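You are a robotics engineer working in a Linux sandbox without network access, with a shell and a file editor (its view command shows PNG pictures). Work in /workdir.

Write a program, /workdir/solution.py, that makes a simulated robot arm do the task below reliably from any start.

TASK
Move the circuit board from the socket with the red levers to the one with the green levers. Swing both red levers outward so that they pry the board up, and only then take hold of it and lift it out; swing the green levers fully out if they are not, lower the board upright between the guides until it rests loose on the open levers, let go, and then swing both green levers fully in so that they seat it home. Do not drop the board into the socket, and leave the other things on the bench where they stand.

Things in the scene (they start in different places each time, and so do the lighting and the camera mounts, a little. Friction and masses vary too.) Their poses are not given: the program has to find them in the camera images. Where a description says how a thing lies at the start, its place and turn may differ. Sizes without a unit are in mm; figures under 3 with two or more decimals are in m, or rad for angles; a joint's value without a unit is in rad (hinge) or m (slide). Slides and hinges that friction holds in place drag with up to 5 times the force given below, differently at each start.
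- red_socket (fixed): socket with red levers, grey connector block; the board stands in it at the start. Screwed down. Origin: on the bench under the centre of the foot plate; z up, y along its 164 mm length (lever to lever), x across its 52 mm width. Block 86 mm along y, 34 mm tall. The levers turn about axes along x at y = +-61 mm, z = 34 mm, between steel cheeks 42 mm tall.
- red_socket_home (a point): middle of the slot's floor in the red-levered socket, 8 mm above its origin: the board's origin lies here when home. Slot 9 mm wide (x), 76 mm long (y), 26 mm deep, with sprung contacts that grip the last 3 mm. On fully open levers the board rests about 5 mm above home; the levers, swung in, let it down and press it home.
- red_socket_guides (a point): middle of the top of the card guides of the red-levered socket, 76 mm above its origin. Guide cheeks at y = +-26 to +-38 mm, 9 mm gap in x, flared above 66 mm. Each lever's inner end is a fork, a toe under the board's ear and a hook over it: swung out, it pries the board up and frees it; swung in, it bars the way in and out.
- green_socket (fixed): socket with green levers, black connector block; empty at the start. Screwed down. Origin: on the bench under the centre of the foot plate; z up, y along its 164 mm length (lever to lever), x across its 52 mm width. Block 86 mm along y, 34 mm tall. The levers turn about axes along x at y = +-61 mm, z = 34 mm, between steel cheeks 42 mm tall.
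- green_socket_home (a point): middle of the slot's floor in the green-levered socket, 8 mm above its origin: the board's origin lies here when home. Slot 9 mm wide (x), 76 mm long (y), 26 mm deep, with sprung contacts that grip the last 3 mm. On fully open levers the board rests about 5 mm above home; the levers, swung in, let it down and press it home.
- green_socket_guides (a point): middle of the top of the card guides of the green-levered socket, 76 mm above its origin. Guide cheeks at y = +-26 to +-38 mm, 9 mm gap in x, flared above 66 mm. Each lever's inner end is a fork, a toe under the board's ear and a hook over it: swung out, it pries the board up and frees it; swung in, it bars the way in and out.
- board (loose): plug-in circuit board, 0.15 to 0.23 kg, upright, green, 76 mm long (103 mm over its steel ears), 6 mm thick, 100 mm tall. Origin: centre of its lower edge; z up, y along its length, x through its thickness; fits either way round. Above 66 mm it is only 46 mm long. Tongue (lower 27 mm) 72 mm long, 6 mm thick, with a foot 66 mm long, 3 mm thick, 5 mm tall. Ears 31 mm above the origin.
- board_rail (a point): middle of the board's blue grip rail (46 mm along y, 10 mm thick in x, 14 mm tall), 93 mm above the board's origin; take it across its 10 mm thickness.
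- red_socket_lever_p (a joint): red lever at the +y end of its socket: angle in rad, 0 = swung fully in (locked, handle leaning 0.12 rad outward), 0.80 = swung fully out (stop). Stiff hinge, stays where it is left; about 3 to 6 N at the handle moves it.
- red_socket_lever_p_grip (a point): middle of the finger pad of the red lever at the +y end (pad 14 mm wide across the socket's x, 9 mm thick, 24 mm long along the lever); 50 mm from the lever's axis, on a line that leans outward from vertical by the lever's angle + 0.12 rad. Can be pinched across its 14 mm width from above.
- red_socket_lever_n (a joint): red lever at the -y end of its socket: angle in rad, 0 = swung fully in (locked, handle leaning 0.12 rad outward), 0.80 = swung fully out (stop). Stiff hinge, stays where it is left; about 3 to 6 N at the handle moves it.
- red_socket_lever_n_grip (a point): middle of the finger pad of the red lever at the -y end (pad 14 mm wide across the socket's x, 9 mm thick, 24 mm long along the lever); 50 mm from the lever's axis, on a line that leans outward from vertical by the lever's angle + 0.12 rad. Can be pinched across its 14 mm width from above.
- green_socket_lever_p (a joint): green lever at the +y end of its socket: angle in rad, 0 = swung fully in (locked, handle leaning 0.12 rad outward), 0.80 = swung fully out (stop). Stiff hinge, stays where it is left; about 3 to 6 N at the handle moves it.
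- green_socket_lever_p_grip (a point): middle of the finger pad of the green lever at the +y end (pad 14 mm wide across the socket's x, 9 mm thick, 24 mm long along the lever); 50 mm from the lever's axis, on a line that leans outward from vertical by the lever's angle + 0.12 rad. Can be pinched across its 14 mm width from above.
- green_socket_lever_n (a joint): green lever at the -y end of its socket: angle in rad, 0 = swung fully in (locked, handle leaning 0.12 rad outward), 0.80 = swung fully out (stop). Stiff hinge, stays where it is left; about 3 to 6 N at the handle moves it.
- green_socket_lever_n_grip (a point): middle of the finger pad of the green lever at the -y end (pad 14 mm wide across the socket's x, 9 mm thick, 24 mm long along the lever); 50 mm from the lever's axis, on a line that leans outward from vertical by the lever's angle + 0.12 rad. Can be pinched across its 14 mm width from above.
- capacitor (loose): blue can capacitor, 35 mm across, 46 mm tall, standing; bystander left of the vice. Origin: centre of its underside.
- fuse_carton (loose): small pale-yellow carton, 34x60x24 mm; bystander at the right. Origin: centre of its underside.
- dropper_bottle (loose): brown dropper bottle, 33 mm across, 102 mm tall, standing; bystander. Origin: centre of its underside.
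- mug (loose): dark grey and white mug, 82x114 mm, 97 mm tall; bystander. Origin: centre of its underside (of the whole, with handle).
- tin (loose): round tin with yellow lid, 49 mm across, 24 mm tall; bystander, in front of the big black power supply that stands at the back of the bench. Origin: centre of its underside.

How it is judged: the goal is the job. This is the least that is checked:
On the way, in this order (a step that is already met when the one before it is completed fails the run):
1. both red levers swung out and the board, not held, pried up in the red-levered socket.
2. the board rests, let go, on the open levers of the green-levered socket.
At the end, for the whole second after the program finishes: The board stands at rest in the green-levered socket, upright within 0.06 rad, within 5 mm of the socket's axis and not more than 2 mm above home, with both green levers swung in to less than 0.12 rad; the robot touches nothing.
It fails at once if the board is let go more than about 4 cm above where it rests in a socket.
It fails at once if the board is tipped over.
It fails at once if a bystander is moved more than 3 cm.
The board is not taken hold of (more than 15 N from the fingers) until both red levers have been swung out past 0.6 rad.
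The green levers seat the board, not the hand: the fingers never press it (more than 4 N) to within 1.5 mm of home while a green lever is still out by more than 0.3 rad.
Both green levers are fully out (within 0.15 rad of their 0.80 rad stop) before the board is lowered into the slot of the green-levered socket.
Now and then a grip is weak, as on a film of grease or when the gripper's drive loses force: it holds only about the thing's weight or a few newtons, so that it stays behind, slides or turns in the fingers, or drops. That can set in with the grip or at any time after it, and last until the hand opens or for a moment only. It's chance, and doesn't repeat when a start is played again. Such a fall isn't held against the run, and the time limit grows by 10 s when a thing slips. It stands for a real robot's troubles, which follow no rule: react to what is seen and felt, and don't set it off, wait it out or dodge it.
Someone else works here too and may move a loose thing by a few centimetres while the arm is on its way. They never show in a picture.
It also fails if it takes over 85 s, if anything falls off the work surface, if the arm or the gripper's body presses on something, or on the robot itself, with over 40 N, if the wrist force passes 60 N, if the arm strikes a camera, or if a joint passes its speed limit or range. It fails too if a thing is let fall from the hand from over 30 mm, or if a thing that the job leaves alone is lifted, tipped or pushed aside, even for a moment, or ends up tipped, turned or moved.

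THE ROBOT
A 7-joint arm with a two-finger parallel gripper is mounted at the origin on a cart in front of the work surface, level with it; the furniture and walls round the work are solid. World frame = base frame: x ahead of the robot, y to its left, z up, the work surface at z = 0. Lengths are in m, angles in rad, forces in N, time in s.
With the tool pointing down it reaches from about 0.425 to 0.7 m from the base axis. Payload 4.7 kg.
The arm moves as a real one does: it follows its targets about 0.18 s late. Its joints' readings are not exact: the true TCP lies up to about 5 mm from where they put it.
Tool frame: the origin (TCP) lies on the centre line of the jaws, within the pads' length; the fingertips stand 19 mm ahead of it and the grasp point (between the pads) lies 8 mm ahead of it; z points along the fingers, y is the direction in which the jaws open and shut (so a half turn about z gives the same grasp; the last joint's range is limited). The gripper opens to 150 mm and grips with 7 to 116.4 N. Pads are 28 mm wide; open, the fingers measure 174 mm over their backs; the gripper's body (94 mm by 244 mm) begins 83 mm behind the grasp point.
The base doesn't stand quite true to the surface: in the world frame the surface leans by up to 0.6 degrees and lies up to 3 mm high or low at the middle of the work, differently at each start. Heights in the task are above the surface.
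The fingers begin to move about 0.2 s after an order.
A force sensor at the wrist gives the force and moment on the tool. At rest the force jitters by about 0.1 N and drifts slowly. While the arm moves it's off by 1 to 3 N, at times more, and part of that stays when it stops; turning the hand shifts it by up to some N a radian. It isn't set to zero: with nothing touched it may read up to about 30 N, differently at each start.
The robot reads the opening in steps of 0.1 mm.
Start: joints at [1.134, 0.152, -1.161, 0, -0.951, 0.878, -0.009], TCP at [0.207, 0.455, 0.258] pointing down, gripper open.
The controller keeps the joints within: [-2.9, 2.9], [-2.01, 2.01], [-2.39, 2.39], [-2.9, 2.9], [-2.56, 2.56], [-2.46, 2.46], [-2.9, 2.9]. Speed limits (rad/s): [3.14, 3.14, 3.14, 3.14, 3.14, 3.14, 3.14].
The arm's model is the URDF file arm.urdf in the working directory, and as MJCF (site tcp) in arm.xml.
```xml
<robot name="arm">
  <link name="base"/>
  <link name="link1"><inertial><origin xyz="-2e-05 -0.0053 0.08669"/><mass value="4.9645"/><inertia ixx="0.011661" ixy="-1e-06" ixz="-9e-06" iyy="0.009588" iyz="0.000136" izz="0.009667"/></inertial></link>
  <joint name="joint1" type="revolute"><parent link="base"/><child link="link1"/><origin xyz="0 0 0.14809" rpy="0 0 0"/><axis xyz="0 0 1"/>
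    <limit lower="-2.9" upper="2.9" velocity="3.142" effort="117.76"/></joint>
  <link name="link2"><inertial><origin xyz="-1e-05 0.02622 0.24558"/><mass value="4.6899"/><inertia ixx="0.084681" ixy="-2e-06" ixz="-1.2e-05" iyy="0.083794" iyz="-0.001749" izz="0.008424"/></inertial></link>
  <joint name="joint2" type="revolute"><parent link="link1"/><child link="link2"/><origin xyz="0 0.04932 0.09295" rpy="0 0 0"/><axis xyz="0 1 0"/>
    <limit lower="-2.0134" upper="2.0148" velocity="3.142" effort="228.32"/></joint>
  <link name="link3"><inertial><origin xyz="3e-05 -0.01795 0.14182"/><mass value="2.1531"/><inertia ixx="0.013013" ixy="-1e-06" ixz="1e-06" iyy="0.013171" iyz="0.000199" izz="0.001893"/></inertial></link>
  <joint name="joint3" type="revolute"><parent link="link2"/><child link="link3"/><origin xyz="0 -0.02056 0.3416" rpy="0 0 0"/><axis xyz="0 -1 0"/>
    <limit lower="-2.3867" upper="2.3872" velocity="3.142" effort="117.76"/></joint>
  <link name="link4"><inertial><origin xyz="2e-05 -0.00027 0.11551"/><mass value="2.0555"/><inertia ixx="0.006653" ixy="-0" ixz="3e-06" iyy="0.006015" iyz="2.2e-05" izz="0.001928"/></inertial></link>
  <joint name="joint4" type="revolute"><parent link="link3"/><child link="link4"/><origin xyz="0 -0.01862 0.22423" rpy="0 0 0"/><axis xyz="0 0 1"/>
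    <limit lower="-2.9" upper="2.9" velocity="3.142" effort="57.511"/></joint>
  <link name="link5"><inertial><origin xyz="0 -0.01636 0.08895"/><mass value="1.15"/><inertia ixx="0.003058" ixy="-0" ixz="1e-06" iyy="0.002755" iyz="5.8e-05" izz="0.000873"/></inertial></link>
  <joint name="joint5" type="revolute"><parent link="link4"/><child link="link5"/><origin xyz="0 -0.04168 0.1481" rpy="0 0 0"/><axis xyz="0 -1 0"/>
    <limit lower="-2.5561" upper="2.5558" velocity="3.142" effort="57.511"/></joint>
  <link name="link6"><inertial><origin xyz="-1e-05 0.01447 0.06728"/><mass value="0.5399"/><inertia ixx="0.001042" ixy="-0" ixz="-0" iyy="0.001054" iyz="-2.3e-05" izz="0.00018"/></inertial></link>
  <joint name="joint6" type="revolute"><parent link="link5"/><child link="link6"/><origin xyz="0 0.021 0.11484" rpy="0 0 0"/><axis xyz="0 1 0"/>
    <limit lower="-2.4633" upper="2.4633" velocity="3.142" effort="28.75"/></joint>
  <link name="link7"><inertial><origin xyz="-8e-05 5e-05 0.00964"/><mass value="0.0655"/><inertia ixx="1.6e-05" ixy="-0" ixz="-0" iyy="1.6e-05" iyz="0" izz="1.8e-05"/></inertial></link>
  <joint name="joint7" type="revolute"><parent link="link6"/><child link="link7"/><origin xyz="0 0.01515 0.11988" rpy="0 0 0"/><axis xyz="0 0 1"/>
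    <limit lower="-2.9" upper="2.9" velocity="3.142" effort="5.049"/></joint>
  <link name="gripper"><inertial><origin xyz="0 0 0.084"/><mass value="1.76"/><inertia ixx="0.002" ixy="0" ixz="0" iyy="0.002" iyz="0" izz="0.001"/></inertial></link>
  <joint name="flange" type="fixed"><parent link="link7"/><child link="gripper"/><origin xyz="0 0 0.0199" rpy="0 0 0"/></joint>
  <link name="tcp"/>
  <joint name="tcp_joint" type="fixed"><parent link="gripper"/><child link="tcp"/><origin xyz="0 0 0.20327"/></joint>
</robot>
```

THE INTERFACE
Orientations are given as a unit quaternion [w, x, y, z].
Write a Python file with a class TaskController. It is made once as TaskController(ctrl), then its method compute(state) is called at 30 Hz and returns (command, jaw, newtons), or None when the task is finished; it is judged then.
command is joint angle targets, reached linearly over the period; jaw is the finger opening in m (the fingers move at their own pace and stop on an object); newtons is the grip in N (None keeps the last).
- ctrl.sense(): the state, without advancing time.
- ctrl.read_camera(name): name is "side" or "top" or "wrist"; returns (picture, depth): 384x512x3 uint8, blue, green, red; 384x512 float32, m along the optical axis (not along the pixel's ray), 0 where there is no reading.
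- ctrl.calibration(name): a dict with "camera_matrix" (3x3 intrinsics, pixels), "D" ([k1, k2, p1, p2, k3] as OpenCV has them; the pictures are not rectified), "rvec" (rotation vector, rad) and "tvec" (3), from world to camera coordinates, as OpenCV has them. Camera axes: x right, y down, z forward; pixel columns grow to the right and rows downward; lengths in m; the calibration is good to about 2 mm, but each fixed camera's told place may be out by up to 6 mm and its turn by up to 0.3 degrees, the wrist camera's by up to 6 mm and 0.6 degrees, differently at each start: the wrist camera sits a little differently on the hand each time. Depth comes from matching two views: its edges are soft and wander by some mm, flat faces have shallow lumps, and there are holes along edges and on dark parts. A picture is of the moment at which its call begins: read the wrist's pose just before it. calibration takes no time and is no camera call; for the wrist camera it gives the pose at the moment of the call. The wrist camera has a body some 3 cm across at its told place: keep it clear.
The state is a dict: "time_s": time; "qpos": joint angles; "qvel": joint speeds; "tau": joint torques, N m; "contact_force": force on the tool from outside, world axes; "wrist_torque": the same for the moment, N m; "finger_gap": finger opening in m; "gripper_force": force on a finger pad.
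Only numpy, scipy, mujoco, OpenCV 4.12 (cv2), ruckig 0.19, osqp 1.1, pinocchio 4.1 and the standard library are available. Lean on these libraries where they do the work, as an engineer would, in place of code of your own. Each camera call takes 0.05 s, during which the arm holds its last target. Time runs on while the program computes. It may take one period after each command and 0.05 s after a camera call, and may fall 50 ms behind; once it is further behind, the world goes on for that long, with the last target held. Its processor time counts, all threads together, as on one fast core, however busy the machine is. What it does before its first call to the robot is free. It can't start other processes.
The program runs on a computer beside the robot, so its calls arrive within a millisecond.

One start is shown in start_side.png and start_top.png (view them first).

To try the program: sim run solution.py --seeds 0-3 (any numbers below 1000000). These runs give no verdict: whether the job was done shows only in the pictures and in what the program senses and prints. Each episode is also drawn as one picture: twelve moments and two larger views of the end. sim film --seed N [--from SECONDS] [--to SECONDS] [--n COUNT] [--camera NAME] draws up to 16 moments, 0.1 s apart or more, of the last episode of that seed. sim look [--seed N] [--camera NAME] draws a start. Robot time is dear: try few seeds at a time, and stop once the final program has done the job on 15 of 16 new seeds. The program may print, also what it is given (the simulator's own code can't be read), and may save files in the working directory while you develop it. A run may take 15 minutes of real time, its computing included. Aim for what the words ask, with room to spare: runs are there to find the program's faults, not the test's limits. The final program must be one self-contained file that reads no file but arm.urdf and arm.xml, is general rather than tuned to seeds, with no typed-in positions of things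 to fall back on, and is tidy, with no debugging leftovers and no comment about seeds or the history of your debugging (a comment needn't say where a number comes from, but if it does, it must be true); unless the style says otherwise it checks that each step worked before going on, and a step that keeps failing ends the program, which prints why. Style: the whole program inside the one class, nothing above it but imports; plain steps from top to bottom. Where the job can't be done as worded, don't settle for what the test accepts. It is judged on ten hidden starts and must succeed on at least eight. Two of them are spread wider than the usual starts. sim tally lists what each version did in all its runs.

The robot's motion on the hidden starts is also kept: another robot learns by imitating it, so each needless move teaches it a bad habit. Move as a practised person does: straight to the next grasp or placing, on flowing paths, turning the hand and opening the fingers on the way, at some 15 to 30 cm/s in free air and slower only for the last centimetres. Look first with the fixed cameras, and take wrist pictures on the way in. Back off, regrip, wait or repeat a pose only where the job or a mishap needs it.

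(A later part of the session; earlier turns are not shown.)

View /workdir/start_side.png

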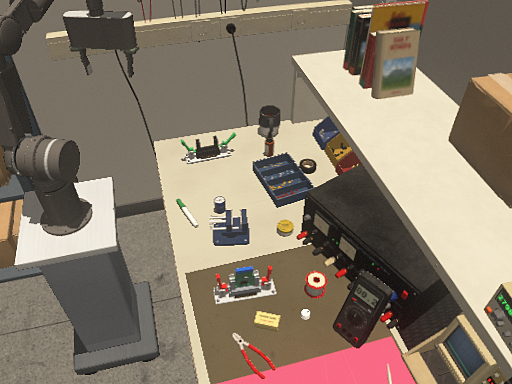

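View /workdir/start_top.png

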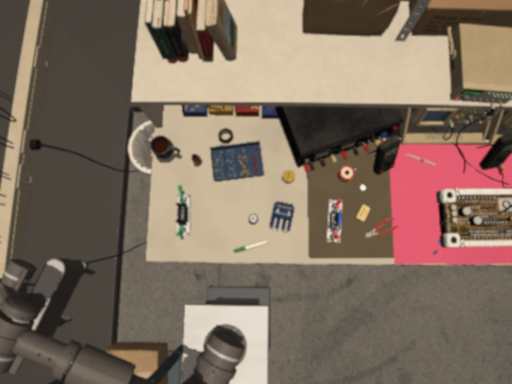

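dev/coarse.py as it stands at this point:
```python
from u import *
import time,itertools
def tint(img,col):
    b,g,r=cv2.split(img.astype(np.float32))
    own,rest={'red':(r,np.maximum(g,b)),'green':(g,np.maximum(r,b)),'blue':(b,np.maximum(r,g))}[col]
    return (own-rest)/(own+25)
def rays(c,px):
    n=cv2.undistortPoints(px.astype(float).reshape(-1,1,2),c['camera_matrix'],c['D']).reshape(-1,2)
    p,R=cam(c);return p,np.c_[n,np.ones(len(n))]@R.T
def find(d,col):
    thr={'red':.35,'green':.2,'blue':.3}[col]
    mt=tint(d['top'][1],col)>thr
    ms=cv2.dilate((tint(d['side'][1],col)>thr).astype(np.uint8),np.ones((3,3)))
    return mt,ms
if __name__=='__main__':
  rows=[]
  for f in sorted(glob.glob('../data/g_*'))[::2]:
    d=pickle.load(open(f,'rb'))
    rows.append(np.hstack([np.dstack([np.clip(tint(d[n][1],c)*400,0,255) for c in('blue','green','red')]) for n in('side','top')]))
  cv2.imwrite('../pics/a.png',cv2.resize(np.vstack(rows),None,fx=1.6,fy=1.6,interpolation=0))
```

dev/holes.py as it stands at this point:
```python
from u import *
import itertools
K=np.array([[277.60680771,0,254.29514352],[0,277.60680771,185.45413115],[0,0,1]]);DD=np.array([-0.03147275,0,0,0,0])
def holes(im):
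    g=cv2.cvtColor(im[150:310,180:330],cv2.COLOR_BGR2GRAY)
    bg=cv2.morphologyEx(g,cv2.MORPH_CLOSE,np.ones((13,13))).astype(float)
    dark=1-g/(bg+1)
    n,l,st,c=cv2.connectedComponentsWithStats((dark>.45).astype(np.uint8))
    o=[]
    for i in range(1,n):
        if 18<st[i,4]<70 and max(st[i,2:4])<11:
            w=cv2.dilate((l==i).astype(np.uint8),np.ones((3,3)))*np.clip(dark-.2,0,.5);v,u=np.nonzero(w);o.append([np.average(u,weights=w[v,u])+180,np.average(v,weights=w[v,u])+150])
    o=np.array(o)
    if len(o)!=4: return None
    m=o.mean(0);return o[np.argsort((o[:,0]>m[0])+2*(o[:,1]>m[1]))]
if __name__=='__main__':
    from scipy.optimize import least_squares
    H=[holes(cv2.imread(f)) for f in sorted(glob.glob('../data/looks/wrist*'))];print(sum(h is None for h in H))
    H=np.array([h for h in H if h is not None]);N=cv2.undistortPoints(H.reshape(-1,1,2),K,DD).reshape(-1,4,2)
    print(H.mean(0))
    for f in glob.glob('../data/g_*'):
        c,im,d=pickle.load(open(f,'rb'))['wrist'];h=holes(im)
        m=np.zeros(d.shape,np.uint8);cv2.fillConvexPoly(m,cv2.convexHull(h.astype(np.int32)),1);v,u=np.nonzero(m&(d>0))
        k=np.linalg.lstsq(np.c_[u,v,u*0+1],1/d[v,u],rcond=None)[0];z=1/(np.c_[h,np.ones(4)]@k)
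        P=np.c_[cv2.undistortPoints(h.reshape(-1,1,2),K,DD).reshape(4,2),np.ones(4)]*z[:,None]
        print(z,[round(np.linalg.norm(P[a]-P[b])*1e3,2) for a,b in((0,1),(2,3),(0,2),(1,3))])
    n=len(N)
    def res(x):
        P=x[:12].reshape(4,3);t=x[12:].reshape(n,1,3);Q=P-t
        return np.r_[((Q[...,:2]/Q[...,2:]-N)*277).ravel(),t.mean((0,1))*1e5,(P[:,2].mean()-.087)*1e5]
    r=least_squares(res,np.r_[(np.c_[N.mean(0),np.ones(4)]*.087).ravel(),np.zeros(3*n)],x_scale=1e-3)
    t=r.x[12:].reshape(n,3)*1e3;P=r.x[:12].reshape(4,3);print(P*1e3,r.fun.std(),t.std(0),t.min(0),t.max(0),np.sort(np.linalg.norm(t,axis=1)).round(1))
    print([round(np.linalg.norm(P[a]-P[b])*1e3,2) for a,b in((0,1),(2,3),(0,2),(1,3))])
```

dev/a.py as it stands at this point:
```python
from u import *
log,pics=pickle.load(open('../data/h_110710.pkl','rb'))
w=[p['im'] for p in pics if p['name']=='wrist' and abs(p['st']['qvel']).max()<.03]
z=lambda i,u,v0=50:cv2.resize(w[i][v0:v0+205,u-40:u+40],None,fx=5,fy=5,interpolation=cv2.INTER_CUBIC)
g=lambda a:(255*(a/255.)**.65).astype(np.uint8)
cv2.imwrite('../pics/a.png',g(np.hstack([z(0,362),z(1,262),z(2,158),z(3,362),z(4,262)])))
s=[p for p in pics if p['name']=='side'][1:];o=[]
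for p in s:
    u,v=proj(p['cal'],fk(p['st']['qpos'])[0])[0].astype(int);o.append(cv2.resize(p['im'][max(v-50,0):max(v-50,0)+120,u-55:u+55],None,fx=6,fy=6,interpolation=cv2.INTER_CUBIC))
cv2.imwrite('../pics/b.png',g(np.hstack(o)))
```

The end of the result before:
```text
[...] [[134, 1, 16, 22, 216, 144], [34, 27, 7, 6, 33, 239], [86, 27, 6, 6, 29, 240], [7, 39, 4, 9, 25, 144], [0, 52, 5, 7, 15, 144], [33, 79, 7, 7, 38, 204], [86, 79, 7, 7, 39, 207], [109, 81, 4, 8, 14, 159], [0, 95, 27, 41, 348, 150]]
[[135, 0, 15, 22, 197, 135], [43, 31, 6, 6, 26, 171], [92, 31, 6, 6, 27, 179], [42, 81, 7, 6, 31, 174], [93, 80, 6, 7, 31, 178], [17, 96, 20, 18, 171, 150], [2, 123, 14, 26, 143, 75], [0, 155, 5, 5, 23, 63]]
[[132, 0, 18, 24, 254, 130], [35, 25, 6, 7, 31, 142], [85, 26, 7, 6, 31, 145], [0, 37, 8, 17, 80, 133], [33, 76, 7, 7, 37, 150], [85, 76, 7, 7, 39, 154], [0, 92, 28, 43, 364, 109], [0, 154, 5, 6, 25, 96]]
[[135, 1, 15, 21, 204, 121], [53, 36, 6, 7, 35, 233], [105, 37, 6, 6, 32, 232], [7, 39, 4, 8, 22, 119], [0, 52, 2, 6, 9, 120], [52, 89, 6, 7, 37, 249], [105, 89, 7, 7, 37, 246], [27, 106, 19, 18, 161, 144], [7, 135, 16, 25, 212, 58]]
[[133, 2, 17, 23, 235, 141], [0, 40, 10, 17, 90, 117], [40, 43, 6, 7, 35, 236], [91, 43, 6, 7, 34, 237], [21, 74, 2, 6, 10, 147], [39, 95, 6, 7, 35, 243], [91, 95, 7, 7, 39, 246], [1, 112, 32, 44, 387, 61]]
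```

```bash
cd /workdir/dev; sed -i 's/if 18<st\[i,4\]<70 and max(st\[i,2:4\])<11:/if 18<st[i,4]<70 and max(st[i,2:4])<10 and abs(st[i,2]-st[i,3])<2 and dark[l==i].max()>.75:/' holes.py; python3 holes.py
```

```text
30
[[228.4206 192.158 ]
 [278.0513 192.1572]
 [227.6922 242.6252]
 [278.7367 242.642 ]]
[0.0903 0.0903 0.0876 0.0876] [np.float64(15.97), np.float64(15.96), np.float64(15.94), np.float64(15.96)]
[0.0861 0.0862 0.0835 0.0836] [np.float64(15.91), np.float64(15.93), np.float64(15.87), np.float64(15.86)]
Traceback (most recent call last):
  File "/workdir/dev/holes.py", line 23, in <module>
    m=np.zeros(d.shape,np.uint8);cv2.fillConvexPoly(m,cv2.convexHull(h.astype(np.int32)),1);v,u=np.nonzero(m&(d>0))
                                                                     ^^^^^^^^
AttributeError: 'NoneType' object has no attribute 'astype'
```

```bash
cd /workdir/dev; python3 - <<'E'
from holes import *
k=0
for f in sorted(glob.glob('../data/looks/wrist*')):
    im=cv2.imread(f)
    if holes(im) is not None: continue
    g=cv2.cvtColor(im[150:310,180:330],cv2.COLOR_BGR2GRAY)
    bg=cv2.morphologyEx(g,cv2.MORPH_CLOSE,np.ones((13,13))).astype(float);dark=1-g/(bg+1)
    n,l,st,c=cv2.connectedComponentsWithStats((dark>.45).astype(np.uint8));print([st[i].tolist()+[float(dark[l==i].max().round(2))] for i in range(1,n) if 8<st[i,4]<100])
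    k+=1
    if k>8:break
E
```

```text
[[50, 40, 5, 6, 25, 0.73], [96, 40, 6, 6, 27, 0.73], [49, 87, 6, 6, 27, 0.71], [97, 87, 6, 6, 26, 0.71]]
[[43, 31, 6, 6, 26, 0.66], [92, 31, 6, 6, 27, 0.67], [42, 81, 7, 6, 31, 0.66], [93, 80, 6, 7, 31, 0.64], [0, 155, 5, 5, 23, 0.59]]
[[53, 36, 6, 7, 35, 0.76], [105, 37, 6, 6, 32, 0.76], [7, 39, 4, 8, 22, 0.51], [0, 52, 2, 6, 9, 0.52], [52, 89, 6, 7, 37, 0.72], [105, 89, 7, 7, 37, 0.71]]
[[43, 32, 6, 6, 29, 0.76], [93, 33, 6, 6, 30, 0.76], [42, 83, 6, 6, 32, 0.75], [93, 83, 7, 7, 36, 0.74], [0, 153, 5, 7, 32, 0.6]]
[[8, 39, 3, 9, 19, 0.56], [48, 45, 6, 7, 33, 0.74], [98, 45, 7, 7, 35, 0.75], [0, 53, 3, 6, 12, 0.54], [24, 69, 8, 5, 23, 0.53], [47, 96, 7, 7, 36, 0.75], [99, 97, 6, 6, 32, 0.74]]
[[41, 31, 6, 5, 26, 0.59], [91, 30, 6, 6, 28, 0.66], [91, 81, 7, 7, 33, 0.61], [26, 98, 8, 13, 63, 0.54], [14, 109, 6, 5, 16, 0.5]]
[[33, 31, 6, 6, 32, 0.76], [85, 30, 6, 7, 32, 0.75], [0, 41, 9, 14, 75, 0.5], [32, 83, 6, 7, 38, 0.73], [85, 83, 7, 7, 38, 0.71]]
[[42, 36, 6, 7, 32, 0.69], [93, 37, 7, 6, 32, 0.68], [7, 42, 3, 9, 20, 0.54], [1, 54, 4, 4, 10, 0.51], [40, 89, 7, 7, 37, 0.71], [94, 89, 7, 7, 38, 0.69], [3, 132, 11, 16, 83, 0.52], [0, 156, 5, 4, 19, 0.6]]
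[[9, 38, 3, 8, 14, 0.49], [43, 42, 6, 6, 27, 0.69], [90, 42, 6, 6, 27, 0.69], [0, 52, 3, 7, 13, 0.51], [23, 69, 5, 5, 10, 0.53], [42, 90, 6, 6, 29, 0.7], [91, 90, 6, 7, 31, 0.71], [3, 148, 7, 4, 15, 0.48]]
```

```bash
cd /workdir/dev; python3 - <<'E'
s=open('holes.py').read()
a=s.index('def holes');b=s.index("if __name__")
s=s[:a]+'''def holes(im):
    g=cv2.cvtColor(im[150:290,190:320],cv2.COLOR_BGR2GRAY)
    g=cv2.divide(g,cv2.morphologyEx(g,cv2.MORPH_CLOSE,np.ones((13,13))),scale=255)
    g=cv2.resize(g,None,fx=3,fy=3,interpolation=cv2.INTER_CUBIC)
    p=cv2.SimpleBlobDetector_Params();p.minThreshold,p.maxThreshold,p.thresholdStep=130,200,15
    p.minArea,p.maxArea=100,600;p.minInertiaRatio=.55;p.minConvexity=.9
    o=(np.array([k.pt for k in cv2.SimpleBlobDetector_create(p).detect(g)])-1)/3+[190,150]
    if len(o)!=4: print(len(o));return None
    m=o.mean(0);return o[np.argsort((o[:,0]>m[0])+2*(o[:,1]>m[1]))]
'''+s[b:]
open('holes.py','w').write(s)
E
python3 holes.py
```

```text
5
1
[[228.0829 192.4206]
 [277.8108 192.4262]
 [227.3505 243.0134]
 [278.497  243.033 ]]
[0.0903 0.0903 0.0876 0.0876] [np.float64(15.98), np.float64(15.97), np.float64(15.95), np.float64(15.97)]
[0.0861 0.0862 0.0835 0.0836] [np.float64(15.91), np.float64(15.93), np.float64(15.88), np.float64(15.89)]
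[0.093  0.0929 0.0903 0.0903] [np.float64(15.96), np.float64(15.92), np.float64(15.92), np.float64(15.9)]
[0.0909 0.0907 0.0884 0.0882] [np.float64(16.01), np.float64(16.0), np.float64(16.01), np.float64(15.96)]
[0.0881 0.0881 0.0854 0.0854] [np.float64(15.98), np.float64(15.96), np.float64(15.95), np.float64(15.94)]
[0.0882 0.0882 0.0857 0.0857] [np.float64(15.82), np.float64(15.87), np.float64(15.83), np.float64(15.81)]
[[-8.3175  2.2195 88.2121]
 [ 7.4914  2.2257 88.3802]
 [-8.312  17.7816 85.6485]
 [ 7.4915 17.8101 85.7593]] 0.11316483047443975 [2.3653 2.6436 2.5092] [-3.7733 -5.2482 -5.6832] [4.502  5.4889 5.199 ] [2.1 2.2 2.2 2.4 2.4 2.4 2.5 2.6 2.7 2.7 2.7 2.7 2.7 2.8 2.8 2.9 2.9 2.9 3.  3.  3.1 3.2 3.2 3.2 3.2 3.3 3.3 3.3 3.3 3.5 3.5 3.6 3.6 3.8 3.9 4.2 4.2 4.2 4.2
 4.3 4.3 4.3 4.5 4.6 4.6 4.7 4.7 4.7 4.8 4.8 4.8 4.8 4.9 4.9 5.  5.  5.1 5.2 5.2 5.2 5.3 5.3 5.4 5.4 5.5 5.5 5.6 5.6 5.7 5.7 5.7 5.7 5.8 6.  6.  6.  6.1 6.3
 6.4]
[np.float64(15.81), np.float64(15.8), np.float64(15.77), np.float64(15.8)]
```

```bash
cd /workdir/dev; cat > shape.py <<'E'
from holes import *
from coarse import tint
from scipy.optimize import least_squares
HP=np.array([[-8.42,2.25,89.44],[7.58,2.25,89.44],[-8.42,18.03,86.82],[7.58,18.03,86.82]])*1e-3
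def shift(im):
    n=cv2.undistortPoints(holes(im).reshape(-1,1,2),K,DD).reshape(4,2)
    return least_squares(lambda t:((HP-t)[:,:2]/(HP-t)[:,2:]-n).ravel()*277,np.zeros(3)).x
def edges(im,col):
    b,g,r=cv2.split(im.astype(np.float32))
    t=tint(im,col)
    peak=cv2.dilate(t,np.ones((5,5)));f=t-np.maximum(.5*(peak+cv2.erode(t,np.ones((5,5)))),0)
    f=t-{'red':.42,'green':.24}[col]
    o=[]
    for ax in(0,1):
        a,b=(f[:-1],f[1:]) if ax==0 else (f[:,:-1],f[:,1:])
        v,u=np.nonzero(a*b<0);s=a[v,u]/(a[v,u]-b[v,u]);o.append(np.c_[u+s*ax,v+s*(1-ax)])
    return np.vstack(o)
# boxes: (u centre, w centre, half u, half w, half x, angle)
B0=np.array([[50,0,12,4.5,7,0],[22,0,20,3,4.5,0],[11,-7,2,6,5,0],[0,0,6,6,5,0],[-3,-9,2,8,5,0]],float)
def sd(o,r,x,B,rad):
    c,s=np.cos(x[3]),np.sin(x[3]);R=np.array([[c,-s,0],[s,c,0],[0,0,1]]);o=(o-x[:3])@R*1e3;r=r@R;out=[]
    for e,th in((1,x[4]),(-1,x[5])):
        for k,b in enumerate(B):
            a=th+.12;ax=lambda a:np.array([[e*np.sin(a),0,np.cos(a)],[e*np.cos(a),0,-np.sin(a)],[0,1,0]])
            cen=np.array([e*61,0,34])+b[:2]@ax(a)[:2];A=ax(a+b[5]/50);d=r@A.T;p=A@(o-cen);rr=rad if k==0 else 0;h=b[2:5]-rr
            i,j=[1,2,0],[2,0,1]
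            S=(abs(p[i]*d[:,j]-p[j]*d[:,i])-h[i]*abs(d[:,j])-h[j]*abs(d[:,i]))/np.hypot(d[:,i],d[:,j])
            out.append(S.max(1)-rr)
    return np.min(out,0)
V=[]
for f,S in(('h_110710',[('red',.481,.252,-.3,0),('green',.499,-.345,-.313,.7)]),('h_122356',[('red',.478,-.408,.308,0),('green',.555,.28,-.06,.7)])):
    log,pics=pickle.load(open('../data/%s.pkl'%f,'rb'));w=[p for p in pics if p['name']=='wrist'];t=shift(w[0]['im']);print(t,shift(w[3]['im']))
    for col,x,y,a,th in S:
        for p in w[1:]:
            o,R=cam(p['cal']);o=o+R@t
            if np.hypot(o[0]-x,o[1]-y)>.2: continue
            px=edges(p['im'],col);r=np.c_[cv2.undistortPoints(px.reshape(-1,1,2),K,DD).reshape(-1,2),np.ones(len(px))]@R.T
            x0=np.array([x,y,0,a,th,th]);k=sd(o,r,x0,B0,1)<22;px,r=px[k],r[k]
            for fs in(5,1): x0=least_squares(lambda x:np.r_[sd(o,r,x,B0,1),(x-x0)*[10,10,100,1,1,1]],x0,loss='cauchy',f_scale=fs,x_scale=[.001]*3+[.01]*3).x
            P=(cloud(p['cal'],p['d'])+R@t).reshape(-1,3);P=P[(abs(P[:,2])<.012)&(np.hypot(P[:,0]-x,P[:,1]-y)<.12)]
            V.append(dict(f=f,p=p,o=o,r=r,px=px,x=x0,col=col,v=abs(p['st']['qvel']).max(),z=np.median(P[:,2]),lat=-(o[0]-x)*np.sin(a)+(o[1]-y)*np.cos(a)))
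U=[v for v in V if v['v']<.03]
def res(z): return np.concatenate([sd(v['o'],v['r'],v['x']+z[31+6*i:37+6*i]*[.001,.001,.001,.01,.01,.01],B0+z[:30].reshape(5,6),1+z[30]) for i,v in enumerate(U)]+[z[:30]*.3,z[[0,1,5]]*100,z[31:]*.2])
z=least_squares(res,np.zeros(31+6*len(U)),loss='soft_l1',f_scale=.4,max_nfev=60).x;B=B0+z[:30].reshape(5,6);rad=1+z[30];print(B,rad)
ims=[]
for v in V:
    r=least_squares(lambda x:np.r_[sd(v['o'],v['r'],x,B,rad),(x-v['x'])*[10,10,10,1,1,1]],v['x'],loss='cauchy',f_scale=.5,x_scale=[.001]*3+[.01]*3)
    print(v['f'],v['col'],'v%.2f lat%.2f'%(v['v'],v['lat']),r.x,'z%.4f'%v['z'],np.median(abs(r.fun)).round(2))
    if v['v']<.03 and len(ims)<7:
        u0=int(v['px'][:,0].mean())-28;uu,vv=np.meshgrid(u0+(np.arange(280)-2)/5,45+(np.arange(1050)-2)/5)
        rr=np.c_[cv2.undistortPoints(np.stack([uu,vv],-1).reshape(-1,1,2),K,DD).reshape(-1,2),np.ones(uu.size)]@cam(v['p']['cal'])[1].T
        im=cv2.resize(v['p']['im'][45:255,u0:u0+56],None,fx=5,fy=5,interpolation=cv2.INTER_CUBIC);im[abs(sd(v['o'],rr,r.x,B,rad)).reshape(uu.shape)<.12]=(255,0,0);ims.append(im)
cv2.imwrite('../pics/a.png',np.hstack(ims))
E
python3 shape.py
```

View /workdir/pics/a.png

```text
[-0.0006 -0.0039 -0.0014] [-0.0006 -0.004  -0.0017]
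[ 0.0041 -0.0024  0.0002] [ 0.0041 -0.0023  0.0006]
[[ 50.0003  -0.0002  11.6358   4.0629   6.6803  -0.0004]
 [ 17.1797   0.8328  18.6417   2.4486   4.3442  -1.5315]
 [  8.9353  -7.5579   2.7392   6.9599   4.9613  -5.1349]
 [ -4.2493  -4.8791   5.5244   0.3705   5.5881   6.5257]
 [-10.5643 -10.6662   0.933    1.9974   5.5608  -6.9492]] 3.3324209816239034
h_110710 red v0.01 lat0.12 [ 0.4697  0.2448 -0.003  -0.3003  0.0384  0.0239] z0.0011 0.24
h_110710 red v0.01 lat-0.00 [ 0.4731  0.2506  0.0705 -0.3482 -2.0529  0.    ] z0.0001 0.18
h_110710 red v0.06 lat-0.00 [ 0.4727  0.2488  0.0699 -0.3259 -1.997   0.    ] z0.0000 0.15
h_110710 red v0.37 lat-0.03 [ 0.4692  0.2307  0.0621 -0.0987  0.1033  0.    ] z-0.0002 0.6
h_110710 red v0.31 lat-0.09 [ 0.4726  0.2488 -0.0053 -0.3092  0.0438  0.029 ] z-0.0005 0.3
h_110710 red v0.01 lat-0.12 [ 0.4734  0.2499 -0.0051 -0.3098  0.0422  0.0294] z-0.0006 0.3
h_110710 green v0.01 lat0.12 [ 0.4853 -0.3479 -0.0037 -0.327   0.5822  0.7051] z-0.0014 0.24
h_110710 green v0.01 lat0.00 [ 0.4801 -0.3389  0.0464 -0.3853  1.902   0.7   ] z-0.0012 0.26
h_110710 green v0.06 lat-0.00 [ 0.4842 -0.3486  0.0914 -0.2842  0.7401  0.7   ] z-0.0012 0.34
h_110710 green v0.36 lat-0.03 [ 0.4654 -0.3509  0.2409 -0.6259  0.0583  0.7   ] z-0.0013 0.01
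h_110710 green v0.37 lat-0.09 [ 0.4892 -0.3466 -0.0058 -0.3301  0.6124  0.7117] z-0.0011 0.22
h_110710 green v0.02 lat-0.12 [ 0.4905 -0.346  -0.0056 -0.3307  0.5957  0.7216] z-0.0010 0.17
h_110710 green v0.01 lat0.06 [ 0.4924 -0.3476 -0.0009 -0.3304  0.5422  0.6574] z-0.0010 0.24
h_122356 red v0.01 lat0.11 [ 0.4746 -0.4174 -0.0056  0.3103  0.0383  0.0189] z0.0033 0.2
h_122356 red v0.01 lat-0.01 [ 0.466  -0.4358  0.2922  0.7087 -0.9963  0.    ] z0.0041 0.0
h_122356 red v0.20 lat-0.01 [ 0.4715 -0.4189  0.0794  0.3288  0.2485  0.    ] z0.0041 0.64
h_122356 red v0.70 lat-0.03 [ 0.4746 -0.4118  0.0028  0.2464  0.0291  0.    ] z0.0044 0.29
h_122356 red v0.77 lat-0.09 [ 0.4753 -0.4134 -0.0043  0.3016  0.0496  0.0195] z0.0051 0.29
h_122356 red v0.01 lat-0.13 [ 0.4755 -0.4127 -0.0043  0.3003  0.0484  0.0256] z0.0056 0.27
h_122356 red v0.01 lat0.06 [ 0.4657 -0.383   0.146   0.3673 -0.704  -1.0252] z0.0050 1.48
h_122356 green v0.03 lat0.12 [ 0.5537  0.2695 -0.0047 -0.066   0.5879  0.6703] z-0.0003 0.39
h_122356 green v0.02 lat-0.00 [ 0.5521  0.2727  0.27   -0.0538 -0.9522  0.7   ] z-0.0005 0.0
h_122356 green v0.05 lat-0.01 [ 0.5576  0.241   0.258   0.8584 -0.6692  0.7   ] z-0.0005 0.0
h_122356 green v0.30 lat-0.04 [ 0.5594  0.2592  0.3517 -0.3263 -2.7469  0.7   ] z-0.0006 0.0
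h_122356 green v0.30 lat-0.10 [ 0.5548  0.2734 -0.0017 -0.0776  0.571   0.6388] z-0.0003 0.29
h_122356 green v0.00 lat-0.12 [ 0.5548  0.2742 -0.0027 -0.0789  0.5798  0.653 ] z-0.0000 0.2
```

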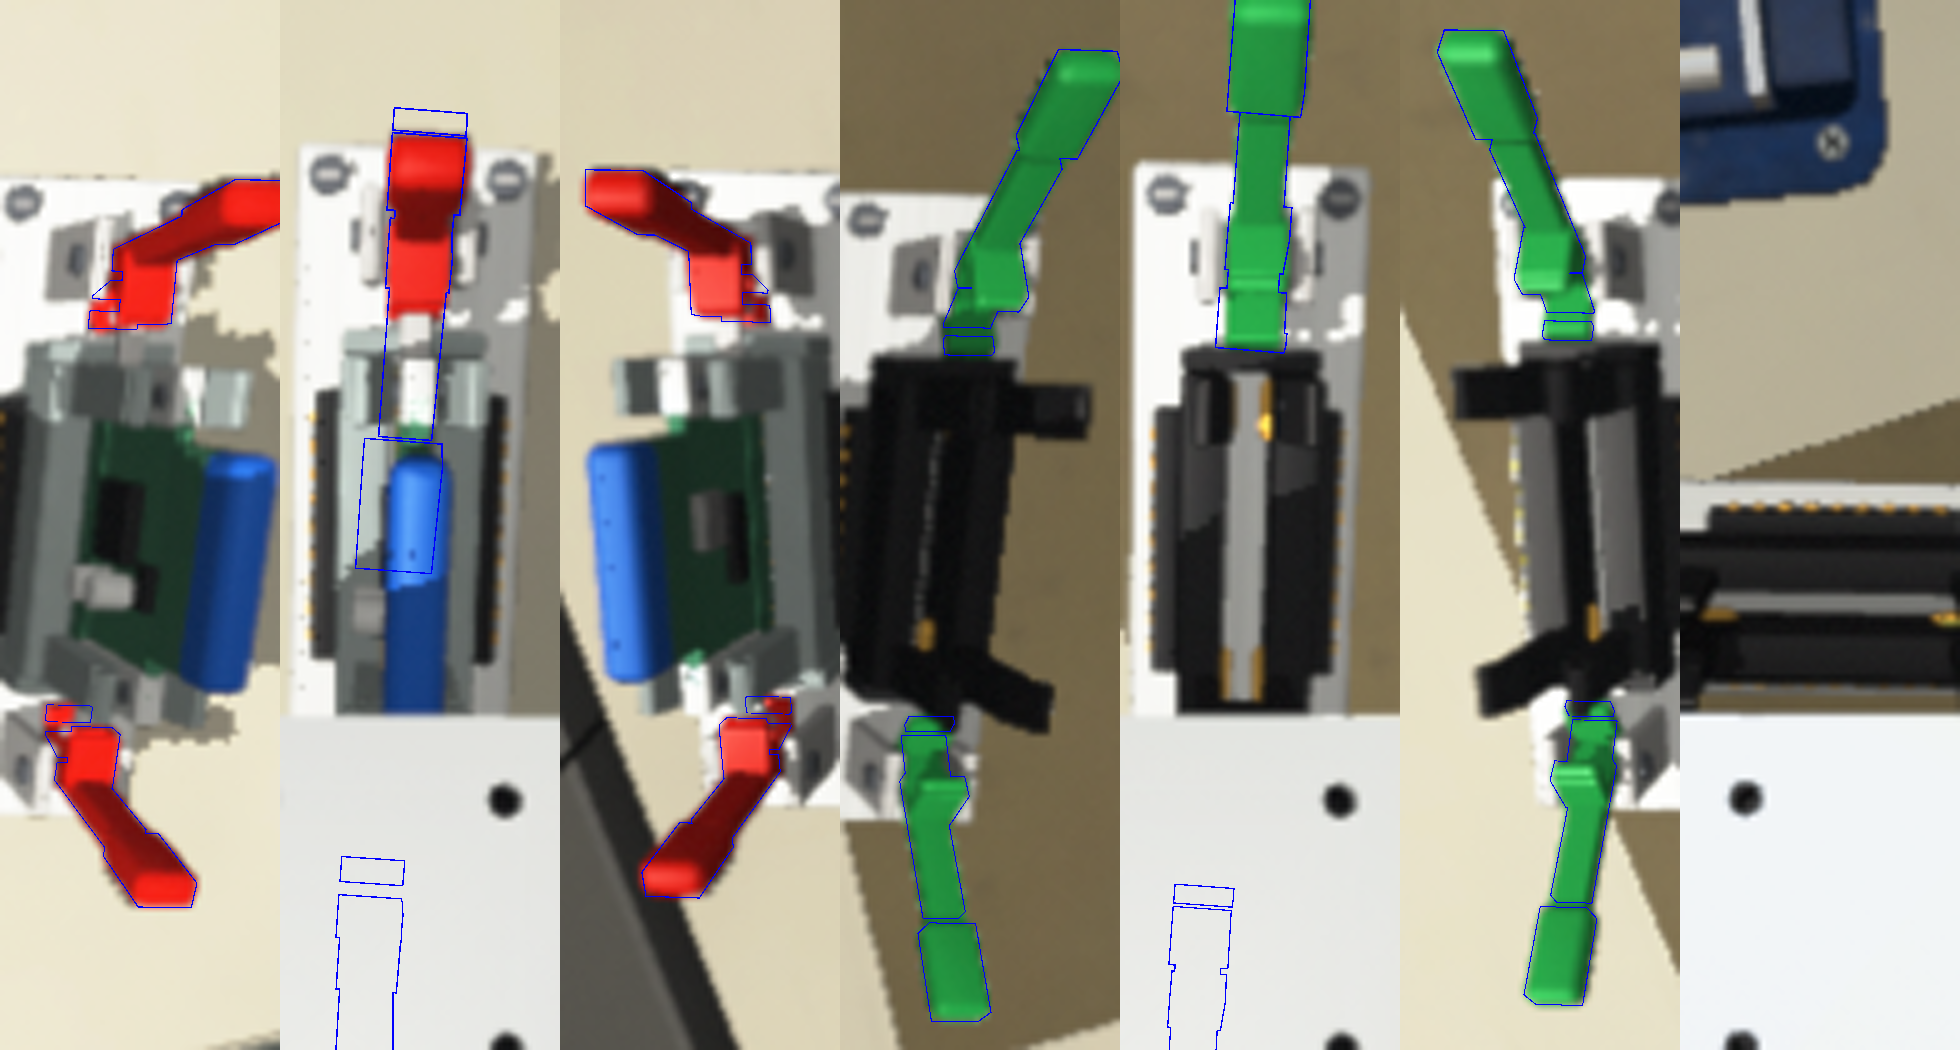

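```bash
cd /workdir/dev; python3 - <<'E'
s=open('shape.py').read()
a=s.index("            x0=np.array([x,y,0");b=s.index("ims=[]")
s=s[:a]+'''            P=(cloud(p['cal'],p['d'])+R@t).reshape(-1,3);P=P[(abs(P[:,2])<.012)&(np.hypot(P[:,0]-x,P[:,1]-y)<.2)][::7]
            A=np.c_[P[:,:2]-[x,y],np.ones(len(P))];k=least_squares(lambda k:A@k-P[:,2],[0,0,np.median(P[:,2])],loss='cauchy',f_scale=.001).x
            T=Rot.from_rotvec([-k[1],k[0],0]).as_matrix();c0=np.array([x,y,0]);o=T@(o-c0-[0,0,k[2]])+c0;r=r@T.T
            x0=np.array([x,y,0,a,th,th]);m=sd(o,r,x0,B0,1)<12;px,r=px[m],r[m]
            for fs in(3,1): x0=least_squares(lambda x:np.r_[sd(o,r,x*[1,1,0,1,1,1],B0,1),(x-x0)*[10,10,100,1,1,1]],x0,loss='cauchy',f_scale=fs,x_scale=[.001]*3+[.01]*3).x
            if col=='red':x0[4:]=0
            V.append(dict(f=f,p=p,o=o,r=r,px=px,x=x0,T=T,col=col,v=abs(p['st']['qvel']).max(),z=k,lat=-(o[0]-x)*np.sin(a)+(o[1]-y)*np.cos(a)))
V=[v for v in V if abs(v['lat'])>.05]
U=[v for v in V if v['v']<.04 and not(v['col']=='red' and abs(v['lat'])<.08)]
def res(z): return np.concatenate([sd(v['o'],v['r'],v['x']+z[31+6*i:37+6*i]*([.001,.001,.00002,.01]+[.01*(v['col']=='green')]*2),B0+z[:30].reshape(5,6),2+z[30]) for i,v in enumerate(U)]+[z[:30]*.5,z[[0,1,5]]*100,z[31:]*.2])
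z=least_squares(res,np.zeros(31+6*len(U)),loss='soft_l1',f_scale=.3,max_nfev=100).x;B=B0+z[:30].reshape(5,6);rad=2+z[30];print(B,rad)
'''+s[b:]
s=s.replace("'z%.4f'%v['z']","v['z']").replace("[('red',.481,.252,-.3,0),('green',.499,-.345,-.313,.7)]","[('red',.472,.248,-.3,0),('green',.488,-.347,-.33,.65)]").replace("('red',.478,-.408,.308,0),('green',.555,.28,-.06,.7)","('red',.475,-.415,.305,0),('green',.554,.272,-.07,.62)").replace("@cam(v['p']['cal'])[1].T","@cam(v['p']['cal'])[1].T@v['T'].T")
s=s.replace("[[50,0,12,4.5,7,0],[22,0,20,3,4.5,0],[11,-7,2,6,5,0],[0,0,6,6,5,0],[-3,-9,2,8,5,0]]","[[50,0,12,4.5,7,0],[20,0,22,3,4.5,0],[9,-7,2,7,5,-6],[0,0,5,5,5,0],[-4,-8,1.5,8,5,-6]]")
open('shape.py','w').write(s)
E
python3 shape.py
```

View /workdir/pics/a.png

```text
[-0.0006 -0.0039 -0.0014] [-0.0006 -0.004  -0.0017]
[ 0.0041 -0.0024  0.0002] [ 0.0041 -0.0023  0.0006]
[[ 50.0004  -0.0001  11.4758   4.1546   6.4963  -0.0001]
 [ 20.8511  -0.4216  21.1712   2.1262   4.4389   0.645 ]
 [  9.3336  -7.6521   2.7244   7.4508   5.1905  -5.7598]
 [ -0.7354  -0.6335   6.4509   4.3474   2.0265  -0.7294]
 [ -7.6437 -10.1294   2.8955   3.9701   4.9866  -8.4903]] 3.2212369615279757
h_110710 red v0.01 lat0.12 [ 0.4712  0.2472  0.0017 -0.3055 -0.0007  0.0002] [-0.0093  0.0019  0.0012] 0.19
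h_110710 red v0.31 lat-0.09 [ 0.4727  0.2468  0.0005 -0.3052  0.0052  0.0036] [-0.01    0.0044 -0.0001] 0.32
h_110710 red v0.01 lat-0.11 [ 0.4732  0.2471  0.0018 -0.3056  0.0022 -0.0032] [-0.0094  0.005  -0.0003] 0.25
h_110710 green v0.01 lat0.12 [ 0.4863 -0.3465  0.0018 -0.3295  0.5438  0.647 ] [-0.0058 -0.0054 -0.0019] 0.2
h_110710 green v0.37 lat-0.09 [ 0.4892 -0.3477 -0.0022 -0.3301  0.5878  0.6899] [-0.003  -0.0032 -0.0018] 0.19
h_110710 green v0.02 lat-0.11 [ 0.4902 -0.3475 -0.0018 -0.3299  0.5747  0.6878] [-0.0029 -0.0033 -0.0016] 0.17
h_110710 green v0.01 lat0.06 [ 0.493  -0.3473  0.0036 -0.3297  0.5025  0.6154] [ 0.0026 -0.0078 -0.0014] 0.19
h_122356 red v0.01 lat0.12 [ 0.4742 -0.4143 -0.002   0.3038 -0.0057 -0.0035] [-0.0155 -0.0007  0.0028] 0.19
h_122356 red v0.77 lat-0.09 [ 0.4765 -0.4151 -0.0023  0.3053  0.0034 -0.0085] [-0.014  -0.0009  0.0048] 0.27
h_122356 red v0.01 lat-0.12 [ 0.4766 -0.4149 -0.0036  0.3063  0.0059  0.0049] [-0.0149 -0.0021  0.0052] 0.28
h_122356 red v0.01 lat0.06 [ 0.4782 -0.415   0.0013  0.3044 -0.0266 -0.0292] [-0.0081 -0.0131  0.0044] 0.24
h_122356 green v0.03 lat0.13 [ 0.5536  0.2713 -0.0016 -0.0736  0.5403  0.6375] [-0.0209  0.0014 -0.0003] 0.34
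h_122356 green v0.30 lat-0.09 [ 0.5544  0.2724  0.0004 -0.072   0.5323  0.6062] [-0.0213  0.0039  0.0002] 0.22
h_122356 green v0.00 lat-0.12 [ 0.5545  0.2727 -0.0002 -0.0714  0.5333  0.614 ] [-0.0211  0.0047  0.0003] 0.17
```

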